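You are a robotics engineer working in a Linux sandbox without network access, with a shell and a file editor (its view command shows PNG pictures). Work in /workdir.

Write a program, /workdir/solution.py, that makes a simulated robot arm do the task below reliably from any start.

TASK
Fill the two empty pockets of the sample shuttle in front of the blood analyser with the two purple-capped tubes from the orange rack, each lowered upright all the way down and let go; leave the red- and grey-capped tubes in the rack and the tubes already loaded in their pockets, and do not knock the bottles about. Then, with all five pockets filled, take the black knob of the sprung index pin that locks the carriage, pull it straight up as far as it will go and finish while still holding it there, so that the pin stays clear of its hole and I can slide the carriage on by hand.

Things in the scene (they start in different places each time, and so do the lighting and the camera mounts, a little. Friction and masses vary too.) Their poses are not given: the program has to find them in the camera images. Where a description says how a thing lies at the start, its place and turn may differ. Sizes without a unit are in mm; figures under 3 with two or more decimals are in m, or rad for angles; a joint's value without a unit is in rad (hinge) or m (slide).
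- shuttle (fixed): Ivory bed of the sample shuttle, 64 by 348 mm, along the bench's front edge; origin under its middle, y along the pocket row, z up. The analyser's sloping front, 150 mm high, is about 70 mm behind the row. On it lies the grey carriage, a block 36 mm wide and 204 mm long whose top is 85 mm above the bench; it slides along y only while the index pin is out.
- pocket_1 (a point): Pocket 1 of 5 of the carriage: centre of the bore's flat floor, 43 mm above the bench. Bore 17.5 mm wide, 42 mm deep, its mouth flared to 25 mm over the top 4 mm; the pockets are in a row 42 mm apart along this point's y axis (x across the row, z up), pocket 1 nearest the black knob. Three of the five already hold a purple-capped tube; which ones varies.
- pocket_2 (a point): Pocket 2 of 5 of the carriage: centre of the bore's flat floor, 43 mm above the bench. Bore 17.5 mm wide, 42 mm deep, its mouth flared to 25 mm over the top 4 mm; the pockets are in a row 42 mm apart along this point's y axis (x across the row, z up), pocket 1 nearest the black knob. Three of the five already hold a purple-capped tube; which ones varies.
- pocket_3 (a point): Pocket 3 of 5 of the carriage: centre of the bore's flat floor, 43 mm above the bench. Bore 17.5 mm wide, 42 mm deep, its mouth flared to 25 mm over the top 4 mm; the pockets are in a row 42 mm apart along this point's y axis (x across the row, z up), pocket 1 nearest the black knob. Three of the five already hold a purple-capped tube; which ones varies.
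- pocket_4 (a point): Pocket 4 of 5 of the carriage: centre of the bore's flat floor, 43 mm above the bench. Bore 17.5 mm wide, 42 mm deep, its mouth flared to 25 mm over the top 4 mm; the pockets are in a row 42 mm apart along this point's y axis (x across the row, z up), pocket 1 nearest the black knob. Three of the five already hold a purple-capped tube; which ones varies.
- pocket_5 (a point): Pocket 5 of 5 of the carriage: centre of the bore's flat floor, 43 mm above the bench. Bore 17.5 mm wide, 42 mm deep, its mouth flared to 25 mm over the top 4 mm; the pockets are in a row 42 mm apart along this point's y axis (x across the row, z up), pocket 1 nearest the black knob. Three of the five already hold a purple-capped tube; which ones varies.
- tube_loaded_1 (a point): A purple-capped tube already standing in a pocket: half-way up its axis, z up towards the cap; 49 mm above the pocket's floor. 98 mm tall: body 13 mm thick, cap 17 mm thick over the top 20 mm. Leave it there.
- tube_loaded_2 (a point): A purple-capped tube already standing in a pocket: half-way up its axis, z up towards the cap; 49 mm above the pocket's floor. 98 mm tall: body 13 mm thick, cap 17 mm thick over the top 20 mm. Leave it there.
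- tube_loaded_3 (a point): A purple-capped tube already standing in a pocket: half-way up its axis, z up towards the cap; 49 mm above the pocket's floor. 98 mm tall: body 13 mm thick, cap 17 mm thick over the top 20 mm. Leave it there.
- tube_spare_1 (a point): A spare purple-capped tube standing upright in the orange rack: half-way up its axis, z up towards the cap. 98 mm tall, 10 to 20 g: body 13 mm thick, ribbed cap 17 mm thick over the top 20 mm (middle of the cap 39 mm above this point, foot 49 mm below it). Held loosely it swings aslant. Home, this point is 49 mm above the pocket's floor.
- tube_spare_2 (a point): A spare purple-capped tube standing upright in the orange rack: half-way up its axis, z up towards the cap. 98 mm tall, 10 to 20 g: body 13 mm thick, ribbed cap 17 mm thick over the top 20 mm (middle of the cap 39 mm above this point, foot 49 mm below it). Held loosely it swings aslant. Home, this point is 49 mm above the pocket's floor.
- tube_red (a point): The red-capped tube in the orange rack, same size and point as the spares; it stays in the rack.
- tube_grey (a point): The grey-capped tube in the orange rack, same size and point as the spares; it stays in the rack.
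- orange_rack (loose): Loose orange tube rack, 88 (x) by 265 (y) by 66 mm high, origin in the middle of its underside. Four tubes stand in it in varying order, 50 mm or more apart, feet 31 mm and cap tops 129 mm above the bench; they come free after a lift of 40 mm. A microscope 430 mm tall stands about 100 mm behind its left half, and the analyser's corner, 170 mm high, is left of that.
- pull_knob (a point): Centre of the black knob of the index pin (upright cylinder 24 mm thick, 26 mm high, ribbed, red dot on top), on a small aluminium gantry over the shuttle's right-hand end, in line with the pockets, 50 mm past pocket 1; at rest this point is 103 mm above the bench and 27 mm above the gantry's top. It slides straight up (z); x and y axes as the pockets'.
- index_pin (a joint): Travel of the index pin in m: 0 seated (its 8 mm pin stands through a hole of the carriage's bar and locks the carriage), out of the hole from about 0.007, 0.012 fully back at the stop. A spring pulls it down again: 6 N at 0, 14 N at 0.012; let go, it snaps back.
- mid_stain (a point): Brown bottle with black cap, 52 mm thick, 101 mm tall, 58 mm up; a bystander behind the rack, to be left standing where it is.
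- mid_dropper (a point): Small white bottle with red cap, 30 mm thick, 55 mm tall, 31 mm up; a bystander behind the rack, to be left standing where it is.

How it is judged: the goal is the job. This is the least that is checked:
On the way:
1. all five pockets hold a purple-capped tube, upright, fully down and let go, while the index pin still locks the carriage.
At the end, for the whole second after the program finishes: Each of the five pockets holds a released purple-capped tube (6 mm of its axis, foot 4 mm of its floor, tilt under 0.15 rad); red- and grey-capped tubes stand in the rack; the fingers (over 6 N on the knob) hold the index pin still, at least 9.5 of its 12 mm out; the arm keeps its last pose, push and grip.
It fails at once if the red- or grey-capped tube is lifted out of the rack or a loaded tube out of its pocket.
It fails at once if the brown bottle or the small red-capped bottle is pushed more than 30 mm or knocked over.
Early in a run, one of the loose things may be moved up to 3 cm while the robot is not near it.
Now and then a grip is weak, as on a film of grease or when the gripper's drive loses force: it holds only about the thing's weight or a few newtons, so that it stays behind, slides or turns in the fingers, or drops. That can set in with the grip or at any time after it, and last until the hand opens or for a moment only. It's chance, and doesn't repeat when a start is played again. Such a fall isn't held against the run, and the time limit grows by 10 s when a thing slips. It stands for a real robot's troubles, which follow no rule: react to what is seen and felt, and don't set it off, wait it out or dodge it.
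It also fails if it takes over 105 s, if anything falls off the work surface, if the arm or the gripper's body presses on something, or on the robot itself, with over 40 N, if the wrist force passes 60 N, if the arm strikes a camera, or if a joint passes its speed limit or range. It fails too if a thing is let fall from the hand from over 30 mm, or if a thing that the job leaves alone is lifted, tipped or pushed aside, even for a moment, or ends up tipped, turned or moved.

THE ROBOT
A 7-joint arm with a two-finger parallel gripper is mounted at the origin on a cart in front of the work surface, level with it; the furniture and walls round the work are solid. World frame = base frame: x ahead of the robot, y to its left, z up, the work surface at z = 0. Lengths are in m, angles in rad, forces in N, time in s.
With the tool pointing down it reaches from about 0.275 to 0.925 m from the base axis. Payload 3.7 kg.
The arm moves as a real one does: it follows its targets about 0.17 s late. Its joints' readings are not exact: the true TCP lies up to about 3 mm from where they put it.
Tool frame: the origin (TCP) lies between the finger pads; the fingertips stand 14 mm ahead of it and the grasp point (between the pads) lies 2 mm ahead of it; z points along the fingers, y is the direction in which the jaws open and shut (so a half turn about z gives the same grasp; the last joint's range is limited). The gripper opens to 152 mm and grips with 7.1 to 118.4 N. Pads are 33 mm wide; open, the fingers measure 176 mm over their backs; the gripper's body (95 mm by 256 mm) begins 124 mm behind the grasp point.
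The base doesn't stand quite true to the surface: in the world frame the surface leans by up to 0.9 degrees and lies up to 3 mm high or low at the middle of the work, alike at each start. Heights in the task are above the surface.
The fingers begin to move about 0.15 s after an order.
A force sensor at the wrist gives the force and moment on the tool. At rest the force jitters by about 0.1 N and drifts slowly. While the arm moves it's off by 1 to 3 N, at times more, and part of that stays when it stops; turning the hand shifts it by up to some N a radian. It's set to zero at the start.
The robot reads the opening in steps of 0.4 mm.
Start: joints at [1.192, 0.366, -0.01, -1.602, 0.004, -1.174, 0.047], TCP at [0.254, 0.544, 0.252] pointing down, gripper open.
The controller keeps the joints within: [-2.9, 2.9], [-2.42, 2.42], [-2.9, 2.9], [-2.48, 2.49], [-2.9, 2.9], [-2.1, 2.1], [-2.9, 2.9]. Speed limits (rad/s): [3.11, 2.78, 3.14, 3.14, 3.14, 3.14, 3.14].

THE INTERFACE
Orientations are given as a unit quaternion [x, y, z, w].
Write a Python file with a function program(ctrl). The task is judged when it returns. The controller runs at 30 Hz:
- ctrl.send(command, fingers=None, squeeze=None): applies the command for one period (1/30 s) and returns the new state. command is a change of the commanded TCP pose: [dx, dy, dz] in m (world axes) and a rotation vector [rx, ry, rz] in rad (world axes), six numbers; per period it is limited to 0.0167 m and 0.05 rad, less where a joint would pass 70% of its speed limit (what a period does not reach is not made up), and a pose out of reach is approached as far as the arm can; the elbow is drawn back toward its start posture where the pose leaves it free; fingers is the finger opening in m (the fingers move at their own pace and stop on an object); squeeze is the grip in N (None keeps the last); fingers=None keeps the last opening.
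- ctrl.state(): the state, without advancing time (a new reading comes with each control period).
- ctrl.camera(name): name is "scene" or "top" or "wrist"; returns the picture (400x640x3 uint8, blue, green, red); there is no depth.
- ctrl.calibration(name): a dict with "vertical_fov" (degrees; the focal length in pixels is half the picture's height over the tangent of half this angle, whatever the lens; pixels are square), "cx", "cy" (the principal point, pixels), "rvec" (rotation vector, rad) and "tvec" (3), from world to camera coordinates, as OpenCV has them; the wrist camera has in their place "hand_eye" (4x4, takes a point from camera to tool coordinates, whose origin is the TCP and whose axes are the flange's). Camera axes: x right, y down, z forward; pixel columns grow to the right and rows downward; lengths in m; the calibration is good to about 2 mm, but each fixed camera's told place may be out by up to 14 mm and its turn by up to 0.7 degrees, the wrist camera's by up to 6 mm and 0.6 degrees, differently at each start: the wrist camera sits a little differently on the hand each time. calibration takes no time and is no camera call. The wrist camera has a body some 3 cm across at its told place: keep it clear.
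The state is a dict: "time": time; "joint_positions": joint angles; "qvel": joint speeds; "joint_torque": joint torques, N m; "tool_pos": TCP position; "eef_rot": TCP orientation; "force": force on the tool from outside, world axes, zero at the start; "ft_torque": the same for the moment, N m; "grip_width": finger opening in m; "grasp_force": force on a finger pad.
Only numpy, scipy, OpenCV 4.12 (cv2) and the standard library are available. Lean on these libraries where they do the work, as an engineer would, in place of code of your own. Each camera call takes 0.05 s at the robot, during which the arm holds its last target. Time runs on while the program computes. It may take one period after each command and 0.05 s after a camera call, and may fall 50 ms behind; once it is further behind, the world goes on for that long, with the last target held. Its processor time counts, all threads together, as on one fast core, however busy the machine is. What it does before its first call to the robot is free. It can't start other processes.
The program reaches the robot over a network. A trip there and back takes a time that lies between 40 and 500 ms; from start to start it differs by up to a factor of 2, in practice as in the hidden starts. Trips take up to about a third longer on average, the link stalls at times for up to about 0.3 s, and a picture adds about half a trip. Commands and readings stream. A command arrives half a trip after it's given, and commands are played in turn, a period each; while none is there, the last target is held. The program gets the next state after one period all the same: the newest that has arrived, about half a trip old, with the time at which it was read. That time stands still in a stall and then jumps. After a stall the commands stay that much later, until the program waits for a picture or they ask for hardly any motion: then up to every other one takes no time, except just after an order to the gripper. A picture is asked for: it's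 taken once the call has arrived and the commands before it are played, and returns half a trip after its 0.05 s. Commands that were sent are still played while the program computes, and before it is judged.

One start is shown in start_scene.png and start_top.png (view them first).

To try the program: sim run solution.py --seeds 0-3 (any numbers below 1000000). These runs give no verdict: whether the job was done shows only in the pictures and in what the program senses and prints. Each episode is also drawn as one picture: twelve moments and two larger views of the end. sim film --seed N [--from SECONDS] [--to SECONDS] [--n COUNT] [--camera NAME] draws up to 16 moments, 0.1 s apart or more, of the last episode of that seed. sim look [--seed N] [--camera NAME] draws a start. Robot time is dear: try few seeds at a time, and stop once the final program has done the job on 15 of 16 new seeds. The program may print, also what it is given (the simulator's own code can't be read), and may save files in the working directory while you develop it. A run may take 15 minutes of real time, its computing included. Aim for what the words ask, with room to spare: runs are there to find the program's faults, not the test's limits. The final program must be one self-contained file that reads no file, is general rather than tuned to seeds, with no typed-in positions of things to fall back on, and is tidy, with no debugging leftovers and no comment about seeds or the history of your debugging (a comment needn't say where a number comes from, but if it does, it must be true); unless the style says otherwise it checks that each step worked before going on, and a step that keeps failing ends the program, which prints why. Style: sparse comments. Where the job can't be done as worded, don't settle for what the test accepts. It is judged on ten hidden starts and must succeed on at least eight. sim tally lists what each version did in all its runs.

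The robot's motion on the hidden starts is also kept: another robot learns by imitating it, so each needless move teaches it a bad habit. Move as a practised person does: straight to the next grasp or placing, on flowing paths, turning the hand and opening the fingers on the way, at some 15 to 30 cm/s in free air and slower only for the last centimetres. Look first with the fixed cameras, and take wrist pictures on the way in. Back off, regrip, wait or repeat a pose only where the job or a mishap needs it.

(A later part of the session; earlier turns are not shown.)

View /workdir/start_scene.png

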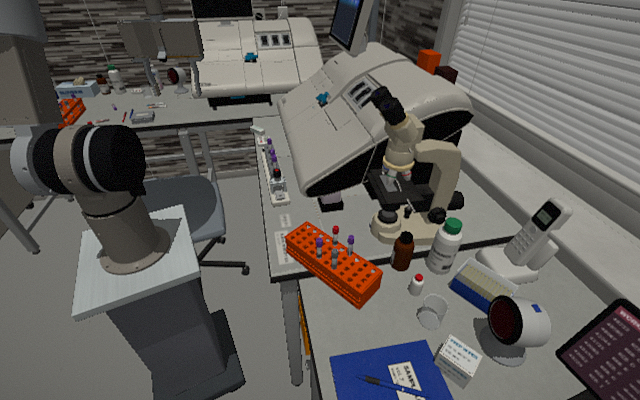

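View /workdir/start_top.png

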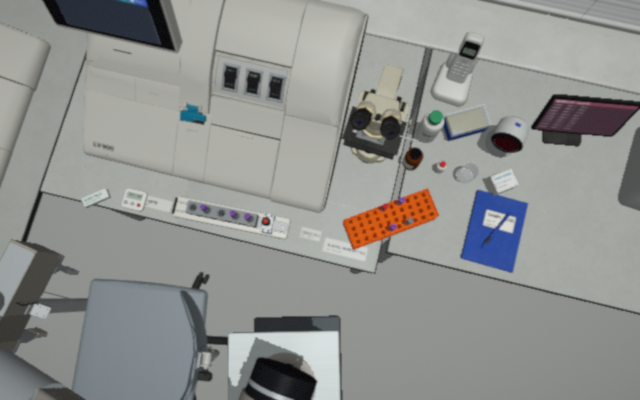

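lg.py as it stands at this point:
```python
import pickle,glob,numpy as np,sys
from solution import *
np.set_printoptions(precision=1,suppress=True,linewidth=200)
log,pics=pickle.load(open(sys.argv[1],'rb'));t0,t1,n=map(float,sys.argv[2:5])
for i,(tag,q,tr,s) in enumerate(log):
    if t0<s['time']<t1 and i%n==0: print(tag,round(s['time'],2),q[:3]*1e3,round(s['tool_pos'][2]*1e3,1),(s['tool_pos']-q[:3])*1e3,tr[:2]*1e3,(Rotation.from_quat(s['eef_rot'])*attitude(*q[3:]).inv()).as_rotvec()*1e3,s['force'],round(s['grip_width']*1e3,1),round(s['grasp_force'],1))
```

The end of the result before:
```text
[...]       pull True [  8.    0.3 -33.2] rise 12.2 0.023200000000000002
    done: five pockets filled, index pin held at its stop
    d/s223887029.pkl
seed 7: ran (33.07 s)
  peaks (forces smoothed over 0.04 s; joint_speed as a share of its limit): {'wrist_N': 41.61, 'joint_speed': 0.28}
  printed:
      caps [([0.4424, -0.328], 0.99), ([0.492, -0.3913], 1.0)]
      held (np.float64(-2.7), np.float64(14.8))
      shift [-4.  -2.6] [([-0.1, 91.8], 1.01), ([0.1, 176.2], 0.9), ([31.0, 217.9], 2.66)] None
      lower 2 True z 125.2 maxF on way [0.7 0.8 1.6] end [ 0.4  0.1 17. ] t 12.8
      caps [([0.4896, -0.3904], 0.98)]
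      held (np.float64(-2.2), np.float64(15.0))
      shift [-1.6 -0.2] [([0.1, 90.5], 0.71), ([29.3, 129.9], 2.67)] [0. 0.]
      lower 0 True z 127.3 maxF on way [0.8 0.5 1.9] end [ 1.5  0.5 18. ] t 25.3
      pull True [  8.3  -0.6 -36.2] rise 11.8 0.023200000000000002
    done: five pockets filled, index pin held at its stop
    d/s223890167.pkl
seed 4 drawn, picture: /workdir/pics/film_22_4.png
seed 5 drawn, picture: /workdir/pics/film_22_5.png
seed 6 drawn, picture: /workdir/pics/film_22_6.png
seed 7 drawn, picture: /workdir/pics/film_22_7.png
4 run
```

```bash
cd /workdir; python3 lg.py d/s223890167.pkl 28.6 34 2; echo; python3 lg.py d/s223900440.pkl 4.5 10 3; echo; python3 lg.py d/s223887029.pkl 22.5 25.5 2
```

View /workdir/pics/film_22_5.png

```text
hold_pin 28.62 [441.2 -23.8 104.1] 129.4 [-0.8 -0.2 25.3] [-1.   0.6] [-3.   1.6  1.5] [-1.8  0.  -0.4] 44.0 0.0
hold_pin 28.69 [441.2 -23.8 104. ] 122.0 [-0.9  0.1 18. ] [-0.9  0.6] [-2.5  1.3  1.1] [-1.9 -1.6 -0.5] 44.0 0.0
hold_pin 28.75 [441.2 -23.8 104. ] 116.6 [-1.   0.4 12.6] [-0.9  0.5] [-2.2  1.4  0.8] [-1.4 -1.3 -0.1] 44.0 0.0
hold_pin 28.82 [441.2 -23.8 104. ] 110.7 [-1.2  0.6  6.7] [-0.7  0.5] [-2.   2.1  0.5] [-1.1 -0.7 -0.9] 44.0 0.0
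hold_pin 28.89 [441.2 -23.8 104. ] 107.3 [-1.4  0.7  3.3] [-0.6  0.4] [-1.9  2.6  0.4] [-1.8 -1.  -0.6] 44.0 0.0
hold_pin 28.96 [441.2 -23.8 104. ] 105.6 [-1.2  0.8  1.6] [-0.5  0.4] [-1.8  2.3  0.3] [-1.6 -1.5 -0.3] 44.0 0.0
pull 29.02 [441.2 -23.8 104. ] 105.1 [-0.9  0.8  1.1] [-0.4  0.3] [-1.7  1.4  0.2] [-1.5 -1.1 -0.3] 44.0 0.0
pull 29.09 [441.2 -23.8 104. ] 105.0 [-0.7  0.8  1. ] [-0.3  0.2] [-1.6  0.5  0.1] [-1.3 -0.9  0.1] 44.0 0.0
pull 29.16 [441.2 -23.8 104. ] 105.0 [-0.7  0.8  1. ] [-0.2  0.1] [-1.5  0.3  0.1] [-1.2 -1.1 -0.2] 44.0 0.0
pull 29.23 [441.2 -23.8 104. ] 104.9 [-0.8  0.8  0.9] [-0.1  0. ] [-1.4  0.5  0. ] [-1.6 -0.9  0. ] 44.0 0.0
pull 29.29 [441.2 -23.8 104. ] 104.7 [-1.   0.7  0.7] [-0.1 -0. ] [-1.4  0.9  0. ] [-1.6 -1.2 -0.1] 44.0 0.0
pull 29.36 [441.2 -23.8 104. ] 104.5 [-1.3  0.7  0.5] [ 0.1 -0.1] [-1.4  1.5 -0. ] [-1.5 -1.1  0.1] 41.6 0.0
pull 29.43 [441.2 -23.8 104. ] 104.2 [-1.5  0.6  0.2] [ 0.2 -0.2] [-1.4  2.  -0.1] [-1.4 -0.9 -0.2] 30.0 0.0
pull 29.49 [441.2 -23.8 104. ] 104.2 [0.2 0.1 0.2] [ 0.3 -0.2] [-1.9 -2.1 -0. ] [ 3.1 -2.1  1.7] 23.2 60.3
pull 29.56 [441.3 -23.8 105.7] 104.1 [-0.   0.1 -1.6] [ 0.3 -0.2] [-2.1 -1.9  0.6] [ 3.9 -0.8  3.9] 23.2 60.0
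pull 29.62 [441.4 -23.8 107.3] 104.1 [-0.2  0.  -3.3] [ 0.3 -0.2] [-2.3 -1.9  1.1] [ 5.2 -0.9  6. ] 23.2 60.0
pull 29.69 [441.6 -23.8 109. ] 104.0 [-0.4  0.  -5. ] [ 0.3 -0.2] [-2.  -2.   0.7] [ 6.9 -1.3  7.7] 23.2 60.0
pull 29.76 [441.8 -23.8 110.7] 104.0 [-0.6  0.  -6.7] [ 0.3 -0.2] [-1.9 -2.   0.6] [ 8.2 -1.1  8.3] 23.2 60.0
pull 29.82 [442.  -23.8 112.3] 104.1 [-0.8  0.  -8.2] [ 0.3 -0.2] [-1.9 -2.2  0.6] [ 7.4 -0.7  5.3] 23.2 60.0
pull 29.88 [442.1 -23.8 113.8] 104.2 [-0.8  0.1 -9.6] [ 0.3 -0.2] [-1.8 -2.4  0.5] [ 4.5 -0.7 -0.5] 23.2 60.0
pull 29.96 [442.3 -23.8 115.4] 104.5 [ -0.9   0.2 -10.9] [ 0.3 -0.2] [-1.8 -1.9  0.4] [ 5.6 -0.8 -6.5] 23.2 60.1
pull 30.02 [442.4 -23.8 116.9] 105.0 [ -1.1   0.1 -11.8] [ 0.3 -0.2] [-2.  -0.6  0.4] [ 6.  -0.8 -6.9] 23.2 60.0
pull 30.09 [442.6 -23.8 118.2] 105.7 [ -1.2   0.1 -12.5] [ 0.3 -0.2] [-2.2  0.9  0.5] [ 6.1 -0.3 -7.2] 23.2 60.0
pull 30.16 [442.7 -23.7 119.4] 106.4 [ -1.4   0.1 -13.1] [ 0.3 -0.2] [-2.3  2.5  0.5] [ 6.1 -0.7 -7.4] 23.2 60.0
pull 30.23 [442.9 -23.7 120.6] 107.2 [ -1.5   0.1 -13.4] [ 0.3 -0.2] [-2.5  3.8  0.6] [ 6.2 -0.1 -8.4] 23.2 60.0
pull 30.29 [443.1 -23.7 121.5] 108.5 [ -1.7   0.1 -13. ] [ 0.3 -0.2] [-2.5  4.3  0.6] [ 5.8 -1.3 -8.8] 23.2 60.0
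pull 30.36 [443.2 -23.7 122.2] 109.9 [ -1.8   0.1 -12.3] [ 0.3 -0.2] [-2.4  4.5  0.6] [  6.   -1.3 -10.3] 23.2 60.0
pull 30.43 [443.4 -23.7 122.7] 111.3 [ -1.9   0.1 -11.4] [ 0.3 -0.2] [-2.4  4.7  0.6] [  6.   -0.9 -10.8] 23.2 60.0
pull 30.49 [443.5 -23.7 123. ] 112.5 [ -2.1   0.1 -10.6] [ 0.3 -0.2] [-2.4  4.9  0.6] [  5.9  -1.2 -11.1] 23.2 60.0
pull 30.55 [443.7 -23.7 123.3] 113.4 [-2.2  0.1 -9.8] [ 0.3 -0.2] [-2.4  5.1  0.6] [  5.7  -0.9 -12.4] 23.2 60.0
pull 30.62 [443.8 -23.7 123.4] 114.4 [-2.3  0.1 -9. ] [ 0.3 -0.2] [-2.4  5.5  0.6] [  5.3  -0.8 -12.9] 23.2 60.0
pull 30.69 [444.  -23.7 123.6] 115.1 [-2.4  0.1 -8.5] [ 0.3 -0.2] [-2.5  5.8  0.6] [  5.   -0.7 -13.3] 23.2 60.0
pull 30.75 [444.1 -23.6 123.8] 115.6 [-2.6  0.1 -8.2] [ 0.3 -0.2] [-2.5  6.   0.6] [  4.5  -0.6 -13.6] 23.2 60.0
pull 30.82 [444.2 -23.6 123.9] 116.0 [-2.7  0.1 -8. ] [ 0.3 -0.2] [-2.6  6.4  0.6] [  4.5  -0.6 -13.9] 23.2 60.0
pull 30.89 [444.4 -23.6 124.1] 116.2 [-2.8  0.  -7.9] [ 0.3 -0.2] [-2.7  6.7  0.6] [  4.4  -0.2 -14.3] 23.2 60.0
pull 30.96 [444.5 -23.6 124.3] 116.4 [-2.9  0.  -7.9] [ 0.3 -0.2] [-2.8  7.   0.6] [  4.2  -0.1 -14.4] 23.2 60.0
pull 31.02 [444.6 -23.6 124.4] 116.5 [-3.   0.  -7.9] [ 0.3 -0.2] [-2.9  7.3  0.6] [  4.5  -0.4 -17.2] 23.2 60.0
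pull 31.09 [444.7 -23.5 124.6] 116.6 [-3.1  0.1 -8. ] [ 0.3 -0.2] [-2.6  7.3  0.4] [  4.7  -1.2 -20.3] 23.2 60.0
pull 31.16 [444.7 -23.5 124.6] 116.7 [-3.1  0.1 -7.9] [ 0.3 -0.2] [-2.4  7.3  0.2] [  5.   -1.2 -23.2] 23.2 60.0
pull 31.22 [444.7 -23.5 124.6] 116.7 [-3.1  0.2 -7.9] [ 0.3 -0.2] [-2.4  7.4  0.2] [  5.2  -1.5 -25.9] 23.2 60.0
pull 31.28 [444.7 -23.5 124.6] 116.8 [-3.1  0.2 -7.8] [ 0.3 -0.2] [-2.3  7.4  0.1] [  5.6  -1.8 -28.7] 23.2 60.0
pull 31.36 [444.7 -23.5 124.6] 116.9 [-3.1  0.2 -7.7] [ 0.3 -0.2] [-2.3  7.5  0.1] [  6.   -1.8 -32. ] 23.2 60.0
pull 31.43 [444.7 -23.5 124.6] 116.9 [-3.1  0.3 -7.7] [ 0.3 -0.2] [-2.3  7.5  0.1] [  6.   -2.  -33.6] 23.2 60.0
pull 31.49 [444.7 -23.5 124.5] 116.9 [-3.1  0.3 -7.6] [ 0.3 -0.2] [-2.2  7.4  0.1] [  6.2  -2.  -35.1] 23.2 60.0
pull 31.56 [444.7 -23.5 124.3] 117.0 [-3.1  0.3 -7.3] [ 0.3 -0.2] [-2.2  7.4  0.1] [  6.6  -2.1 -36. ] 23.2 60.0

sight_spare 4.58 [ 386.4 -372.1  175. ] 180.0 [-13.2  22.2   5. ] [ 0. -0.] [-3.6  4.2 77.4] [ 2.5  0.4 -0.7] 50.0 0.0
sight_spare 4.68 [ 386.4 -372.1  175. ] 178.4 [-6.8 10.1  3.4] [ 0. -0.] [-2.6  2.6 33.1] [ 3.  -1.3 -0.6] 50.0 0.0
sight_spare 4.79 [ 386.4 -372.1  175. ] 177.6 [-0.8  4.8  2.6] [ 0.1 -0.1] [ 0.6 -3.   7.7] [ 2.5 -1.2  1.4] 50.0 0.0
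reach_spare 5.33 [ 386.5 -372.1  175. ] 177.1 [ 2.3 -1.4  2.2] [ 0.  -0.2] [-2.7 -1.4  0.8] [2.3 0.6 0.4] 50.0 0.0
reach_spare 5.43 [ 387.8 -372.8  173.3] 176.6 [ 0.1 -0.2  3.3] [-0.2 -0.1] [-1.5 -0.6  0.2] [2.  1.1 0.2] 50.0 0.0
reach_spare 5.53 [ 392.7 -374.9  167.4] 176.1 [-5.5  2.2  8.7] [-0.2 -0.1] [-1.   0.8 -0.4] [2.4 0.4 0.1] 50.0 0.0
reach_spare 5.63 [ 397.9 -377.2  159. ] 175.4 [-10.9   4.6  16.4] [-0.1 -0.1] [-0.7  1.9 -0.5] [2.1 0.8 0.3] 45.2 0.0
reach_spare 5.72 [ 399.7 -378.   150.8] 173.9 [-11.2   5.   23.1] [-0.1 -0.1] [-1.1  1.1 -0.3] [1.9 0.4 0.7] 34.0 0.0
reach_spare 5.83 [ 399.8 -378.   142.8] 171.8 [-6.6  3.1 29. ] [-0.1 -0. ] [-3.8 -4.1  0.1] [2.  0.3 1.3] 32.4 0.0
reach_spare 5.92 [ 399.8 -378.   134.8] 166.4 [-1.7  0.8 31.6] [-0.1 -0. ] [-6.  -7.1  0.5] [ 2.4 -0.4  0.9] 32.0 0.0
reach_spare 6.03 [ 399.8 -378.   126.8] 156.5 [ 0.1  0.1 29.7] [-0.1 -0. ] [-3.7 -3.7 -0.6] [2.7 0.1 0.2] 32.0 0.0
reach_spare 6.13 [ 399.8 -378.   119.8] 145.7 [-0.1  0.1 25.8] [-0.1 -0. ] [-1.3  0.5 -1.4] [ 2.3  0.6 -0.5] 32.0 0.0
reach_spare 6.22 [ 399.8 -378.   116.5] 137.8 [-0.5  0.1 21.3] [-0. -0.] [-1.   2.4 -0.2] [2.8 0.8 0.6] 32.0 0.0
reach_spare 6.32 [ 399.8 -378.   116. ] 130.5 [-0.9 -0.2 14.5] [ 0.1 -0. ] [-1.5  3.5  0.9] [ 1.8 -0.1  0.4] 32.0 0.0
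reach_spare 6.42 [ 399.8 -378.   116. ] 122.8 [-1.  -0.1  6.8] [ 0.2 -0. ] [-1.2  4.3  1.5] [ 2.   0.4 -0.8] 32.0 0.0
reach_spare 6.53 [ 399.8 -378.   116. ] 118.5 [-0.3  0.4  2.5] [ 0.3 -0. ] [0.2 2.9 0.6] [ 2.3  0.4 -0.3] 32.0 0.0
grasp 6.63 [ 399.8 -378.   116. ] 116.3 [1.2 1.1 0.3] [ 0.3 -0.1] [ 2.4  0.2 -0.8] [3.  0.4 0.4] 32.0 0.0
grasp 6.73 [ 399.8 -378.   116. ] 114.4 [ 0.7  1.3 -1.6] [ 0.2 -0.3] [ 3.6  3.  -0.7] [2.5 0.7 0.3] 32.0 0.0
grasp 6.83 [ 399.8 -378.   116. ] 112.8 [ 0.1  1.5 -3.2] [ 0.1 -0.5] [ 4.8  5.9 -0.3] [ 2.4  0.6 -0.2] 32.0 0.0
grasp 6.93 [ 399.8 -378.   116. ] 113.3 [ 0.   1.2 -2.7] [ 0.1 -0.7] [4.1 5.6 0. ] [2.9 0.6 0.1] 19.6 0.0
carry 7.02 [ 399.8 -378.   116. ] 114.5 [ 0.2  0.8 -1.5] [ 0.1 -0.9] [2.5 4.  0. ] [2.5 0.4 0.3] 16.0 15.0
carry 7.12 [ 399.8 -378.   116.6] 115.9 [ 0.4  0.2 -0.7] [ 0. -1.] [ 0.9  2.3 -0. ] [2.5 0.2 0.1] 16.0 15.0
carry 7.22 [ 399.8 -378.   119.1] 116.4 [ 0.4 -0.2 -2.7] [-0. -1.] [ 0.2  1.6 -0. ] [2.4 0.3 0.2] 16.0 15.0
carry 7.33 [ 399.8 -378.   124.6] 116.6 [ 0.4 -0.4 -7.9] [-0.1 -0.9] [ 0.1  1.5 -0. ] [2.8 0.6 0.1] 16.0 15.0
carry 7.42 [ 399.8 -378.   132.1] 117.2 [  0.3  -0.4 -14.9] [-0.1 -0.9] [ 0.2  1.7 -0.1] [ 2.3  0.7 -0.3] 16.4 8.3
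set_back 7.53 [ 399.8 -378.   134.6] 119.2 [  0.3  -1.2 -15.4] [-0.2 -0.8] [-1.7  1.4 -0.9] [ 2.4  0.5 -0.3] 16.8 1.3
set_back 7.63 [ 399.8 -378.   130.9] 123.5 [-0.4 -1.3 -7.4] [-0.2 -0.5] [-3.2  1.7 -2.1] [ 2.3  0.2 -0.4] 16.4 7.8
set_back 7.73 [ 399.8 -378.   125. ] 128.8 [-2.2  1.3  3.9] [-0.1 -0.5] [ 0.7  3.7 -1.7] [ 2.9 -0.6  0.1] 16.4 8.0
set_back 7.83 [ 399.8 -378.   119.2] 132.0 [-2.3  1.9 12.8] [ 0.2 -0.7] [ 1.   3.1 -1.1] [2.9 0.  0.3] 16.4 8.0
set_back 7.92 [ 399.8 -378.   116.2] 131.9 [-1.3  2.1 15.7] [ 0.5 -1. ] [2.4 2.  0.6] [2.6 0.  0.6] 16.4 8.0
set_back 8.03 [ 399.8 -378.   116. ] 131.5 [ 1.6 -0.4 15.5] [ 0.6 -1.3] [-2.  -3.5  0.2] [1.9 1.5 1.4] 16.4 8.0
set_back 8.13 [ 399.8 -378.   116. ] 128.1 [ 3.7 -3.4 12.1] [ 0.4 -1.1] [-7.1 -6.2  0.2] [2.2 0.2 0.8] 16.4 8.0
set_back 8.23 [ 399.8 -378.   116. ] 122.4 [ 3.  -3.   6.4] [ 0.1 -0.8] [-4.9 -3.7 -0.5] [ 2.4  0.5 -0.1] 16.4 8.0
set_back 8.33 [ 399.8 -378.   116. ] 119.1 [ 2.4 -1.9  3.1] [-0.2 -0.5] [-1.9 -2.  -0.5] [ 2.4  1.3 -0.2] 16.4 8.0
set_back 8.43 [ 399.8 -378.   116. ] 117.6 [ 1.4 -1.4  1.6] [-0.5 -0.2] [-1.5 -0.1  2. ] [2.2 0.6 0.1] 16.4 8.0
set_back 8.53 [ 399.8 -378.   116. ] 116.3 [ 0.8 -0.9  0.3] [-0.7 -0. ] [-0.5  1.4  1.1] [ 2.5 -0.5  0.4] 16.4 8.0
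set_back 8.62 [ 399.8 -378.   116. ] 115.6 [ 0.6 -0.8 -0.4] [-0.8  0.1] [0.1 2.  0.3] [ 2.8 -0.1 14.4] 16.4 8.0
set_back 8.72 [ 399.8 -378.   116. ] 114.6 [-0.  -0.1 -1.4] [-0.9  0.2] [1.9 3.7 0.8] [2.2 0.1 1.3] 21.2 0.0
grasp 8.83 [ 399.8 -378.   116. ] 113.1 [-1.3  1.4 -2.9] [-0.8  0.1] [4.8 6.2 0.7] [2.  0.3 0.3] 30.8 0.0
grasp 8.93 [ 399.8 -378.   116. ] 113.1 [-1.4  1.5 -2.9] [-0.6 -0.1] [4.7 6.2 0.5] [2.1 0.2 0.1] 32.0 0.0
grasp 9.03 [ 399.8 -378.   116. ] 114.5 [-1.1  1.1 -1.5] [-0.4 -0.3] [2.6 4.2 0.3] [2.4 0.3 0.4] 32.0 0.0
grasp 9.12 [ 399.8 -378.   116. ] 115.7 [-0.8  0.8 -0.3] [-0.3 -0.5] [1.1 2.7 0.2] [2.3 0.2 0.6] 27.2 0.0
grasp 9.22 [ 399.8 -378.   116. ] 116.4 [-0.4  0.3  0.4] [-0.2 -0.6] [-0.   1.8  0.1] [2.5 0.1 0.7] 16.4 15.0
carry 9.32 [ 399.8 -378.   116.2] 116.6 [-0.2  0.2  0.3] [-0.1 -0.6] [-0.   1.6  0.1] [2.1 0.4 0.5] 16.4 15.0
carry 9.43 [ 399.8 -378.   118. ] 116.6 [-0.  -0.1 -1.3] [-0.1 -0.6] [-0.3  1.5 -0. ] [2.1 0.4 0.1] 16.4 8.0
carry 9.53 [ 399.8 -378.   122.5] 116.7 [ 0.1 -0.2 -5.8] [-0.1 -0.6] [-0.2  1.5 -0. ] [2.2 0.2 0.5] 16.4 7.3
carry 9.63 [ 399.8 -378.   129.4] 117.0 [  0.1  -0.2 -12.4] [-0.1 -0.6] [-0.3  1.5 -0.1] [2.4 0.5 0.1] 16.4 7.3
carry 9.73 [ 399.8 -378.   138.1] 118.4 [  0.2  -0.9 -19.7] [-0.1 -0.5] [-2.1  1.1 -1. ] [ 2.2  0.2 -0.2] 16.4 7.3
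carry 9.83 [ 399.8 -378.   149.6] 121.4 [ -0.6  -0.5 -28.2] [-0.2 -0.3] [-2.5  1.8 -1.9] [ 2.9 -0.4 -0.7] 16.4 7.3
carry 9.93 [ 399.8 -378.   165.4] 125.8 [ -2.7   2.2 -39.6] [ 0.  -0.4] [ 2.1  4.9 -1.5] [ 2.  -0.1 -1.4] 16.8 7.3

lower 22.51 [511.9  69.  254.8] 255.6 [ 0.3 -1.2  0.7] [-0.   0.1] [-4.9  0.4  1.6] [-1.3 -2.7 -0.5] 16.0 15.0
lower 22.57 [510.3  69.5 253.9] 255.5 [ 2.  -1.7  1.7] [-0.   0.1] [-4.5  0.3  1.7] [-1.3 -2.5 -0.6] 16.0 15.0
lower 22.65 [506.1  70.7 251.4] 255.5 [ 6.3 -2.9  4.1] [-0.   0.1] [-3.  -0.2  1.9] [-1.2 -2.3 -0.7] 16.0 15.0
lower 22.72 [499.4  72.6 247.5] 255.5 [13.  -4.7  8.1] [-0.   0.1] [-0.6 -0.9  2. ] [-1.2 -3.  -0.7] 16.0 15.0
lower 22.78 [491.5  74.8 242.6] 255.6 [20.6 -6.2 13. ] [-0.   0.1] [ 3.8 -1.6  1.2] [-0.9 -2.5 -0.3] 16.0 15.0
lower 22.85 [484.5  76.8 237.2] 255.6 [27.2 -7.4 18.4] [-0.   0.1] [ 6.9 -2.2  1.2] [-1.1 -2.7 -0.5] 16.0 15.0
lower 22.92 [479.8  78.1 230.9] 254.1 [30.2 -7.6 23.2] [-0.   0.1] [ 8.5 -1.6  1.7] [ 0.8 -2.4  2.1] 16.0 15.0
lower 22.98 [477.8  78.7 223.6] 249.6 [27.9 -6.8 25.9] [-0.   0.1] [8.1 1.1 2.1] [ 0.8 -2.  -0. ] 16.0 15.0
lower 23.05 [477.4  78.8 215.8] 243.2 [19.6 -4.7 27.4] [-0.   0.1] [5.8 4.7 3.7] [-1.4 -2.5 -0.4] 16.0 15.0
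lower 23.12 [477.3  78.8 207.8] 238.3 [12.1 -2.6 30.6] [-0.   0.1] [3.4 5.3 3.2] [-2.3 -2.1 -0.7] 16.0 15.0
lower 23.18 [477.3  78.8 199.9] 233.6 [ 6.6 -0.9 33.7] [-0.  0.] [1.3 3.3 3. ] [-2.5 -2.7 -0. ] 16.0 15.0
lower 23.24 [477.3  78.8 192.7] 228.8 [ 3.6  0.1 36. ] [-0.  0.] [0.2 1.4 1.3] [-1.4 -2.5 -1.5] 16.0 15.0
lower 23.32 [477.3  78.8 187. ] 223.2 [ 2.1  0.6 36.3] [-0.  0.] [-1.  -4.3 -0.3] [-1.8 -2.4  0.6] 16.0 15.0
lower 23.38 [477.3  78.8 182.8] 217.2 [ 1.9  0.7 34.4] [-0.  0.] [-1.5 -8.1 -0.2] [-1.7 -2.1  0.8] 16.0 15.0
lower 23.45 [477.3  78.8 179.5] 209.2 [ 1.6  0.6 29.7] [-0.1  0. ] [-1.6 -7.9 -0.4] [-1.3 -2.5 -0.3] 16.0 15.0
lower 23.52 [477.3  78.8 176.5] 200.7 [ 1.1  0.5 24.2] [-0.3 -0.1] [-1.5 -5.1 -0.5] [-1.  -2.9 -0.9] 16.0 15.0
lower 23.57 [477.3  78.8 173.5] 193.9 [ 0.7  0.4 20.5] [-0.4 -0.1] [-1.4 -2.3 -0.6] [-0.6 -2.4 -0.2] 16.0 15.0
lower 23.64 [477.3  78.8 170.5] 187.7 [ 0.3  0.3 17.3] [-0.4 -0.1] [-1.3  0.  -0.6] [-0.4 -2.5 -0.5] 16.0 15.0
lower 23.71 [477.3  78.8 167.4] 183.1 [ 0.2  0.3 15.7] [-0.4 -0.2] [-1.2  0.9 -0.6] [-1.3 -2.8 -0.9] 16.0 15.0
lower 23.78 [477.3  78.8 164.2] 179.2 [ 0.1  0.3 15. ] [-0.5 -0.2] [-1.3  0.8 -0.5] [-1.1 -2.4 -0.3] 16.0 15.0
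lower 23.83 [477.3  78.8 160.6] 176.9 [ 0.1  0.2 16.2] [-0.5 -0.2] [-1.3  0.4 -0.5] [-1.3 -2.2 -0.7] 16.0 15.0
lower 23.91 [477.3  78.8 156.8] 173.5 [ 0.1  0.2 16.8] [-0.5 -0.3] [-1.3 -0.  -0.3] [-1.  -2.6 -0.4] 16.0 15.0
lower 23.98 [477.3  78.8 152.8] 170.5 [ 0.1  0.2 17.7] [-0.5 -0.3] [-1.3 -0.2 -0.3] [-0.7 -2.5 -0.5] 16.0 15.0
lower 24.04 [477.3  78.8 148.8] 167.3 [ 0.1  0.2 18.5] [-0.5 -0.3] [-1.3 -0.3 -0.2] [-0.6 -2.6 -0.3] 16.0 15.0
lower 24.11 [477.3  78.8 144.8] 163.9 [ 0.   0.2 19.1] [-0.5 -0.3] [-1.2 -0.2 -0.2] [-2.  -2.   5.9] 16.0 15.0
lower 24.18 [477.3  78.8 140.8] 160.2 [ 0.   0.2 19.4] [-0.5 -0.3] [-1.2 -0.1 -0.1] [-1.1 -2.2  0.1] 16.0 15.0
lower 24.25 [477.3  78.8 136.9] 155.8 [-0.1  0.2 18.9] [-0.5 -0.4] [-1.2  0.2 -0. ] [-1.  -2.6 -0.4] 16.0 15.0
lower 24.32 [477.3  78.8 133.4] 151.7 [-0.2  0.2 18.3] [-0.5 -0.4] [-1.2  0.4  0. ] [-0.8 -1.9 -0.1] 16.0 15.0
lower 24.38 [477.3  78.8 130.9] 148.2 [-0.2  0.2 17.3] [-0.5 -0.4] [-1.2  0.5  0. ] [-0.8 -2.3  0.1] 16.0 15.0
lower 24.44 [477.3  78.8 129.2] 144.2 [-0.2  0.1 15. ] [-0.5 -0.4] [-1.2  0.6 -0. ] [-1.4 -2.3 -0.7] 16.0 15.0
lower 24.52 [477.3  78.8 128.1] 139.8 [-0.3  0.1 11.7] [-0.4 -0.4] [-1.3  0.7 -0. ] [-1.  -2.4 -0.5] 16.4 8.0
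lower 24.58 [477.3  78.8 127.1] 136.2 [-0.3  0.   9.1] [-0.4 -0.4] [-1.3  1.  -0.1] [-0.8 -2.4 -0.5] 16.4 8.0
lower 24.65 [477.3  78.8 126.1] 133.2 [-0.4  0.   7.2] [-0.4 -0.4] [-1.3  1.2 -0.1] [-1.1 -2.1 -0.5] 16.4 8.0
lower 24.71 [477.3  78.8 125.1] 131.3 [-0.4 -0.   6.2] [-0.3 -0.4] [-1.3  1.3 -0.1] [-1.6 -2.4 -0.2] 16.4 8.0
lower 24.78 [477.3  78.8 124.1] 129.6 [-0.3 -0.   5.5] [-0.3 -0.4] [-1.3  1.1 -0.1] [-1.7 -2.5 -0.3] 16.4 8.0
lower 24.83 [477.3  78.8 123.1] 128.7 [-0.2 -0.   5.7] [-0.3 -0.4] [-1.3  0.8 -0.1] [-1.5 -2.3 -0.1] 16.4 8.0
lower 24.92 [477.3  78.8 122.1] 127.5 [-0.  -0.   5.4] [-0.2 -0.4] [-1.3  0.3 -0.1] [-0.8 -2.4 -0.1] 16.4 8.0
lower 24.98 [477.3  78.8 121.1] 126.7 [ 0.  -0.   5.6] [-0.2 -0.4] [-1.3  0.2 -0.1] [-1.3 -2.5  3.6] 16.4 8.0
load 25.05 [477.3  78.8 125.7] 126.1 [0.9 0.  0.4] [-0.3 -0.4] [-1.1 -1.7 -0.6] [-0.5 -2.4 17.6] 16.4 8.0
load 25.11 [477.3  78.8 125.7] 125.5 [ 1.3  0.  -0.2] [-0.4 -0.4] [-1.1 -2.6 -0.7] [-0.4 -2.3 16.7] 16.4 8.0
load 25.18 [477.3  78.8 125.7] 124.8 [ 1.7  0.  -0.9] [-0.5 -0.4] [-1.1 -3.3 -0.7] [-0.6 -2.  16.5] 16.4 7.9
load 25.24 [477.3  78.8 125.7] 124.5 [ 1.6 -0.1 -1.2] [-0.7 -0.4] [-1.4 -2.9 -1. ] [-0.6 -2.5 14.6] 16.4 8.0
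load 25.3 [477.3  78.8 125.7] 124.5 [ 1.4 -0.3 -1.2] [-0.8 -0.4] [-1.9 -2.9 -1.3] [-0.6 -2.5 15.1] 16.4 8.0
load 25.38 [477.3  78.8 125.7] 124.4 [ 1.  -0.6 -1.3] [-1.  -0.4] [-2.7 -2.5 -1.6] [-1.  -2.4 -0.2] 25.2 0.0
```

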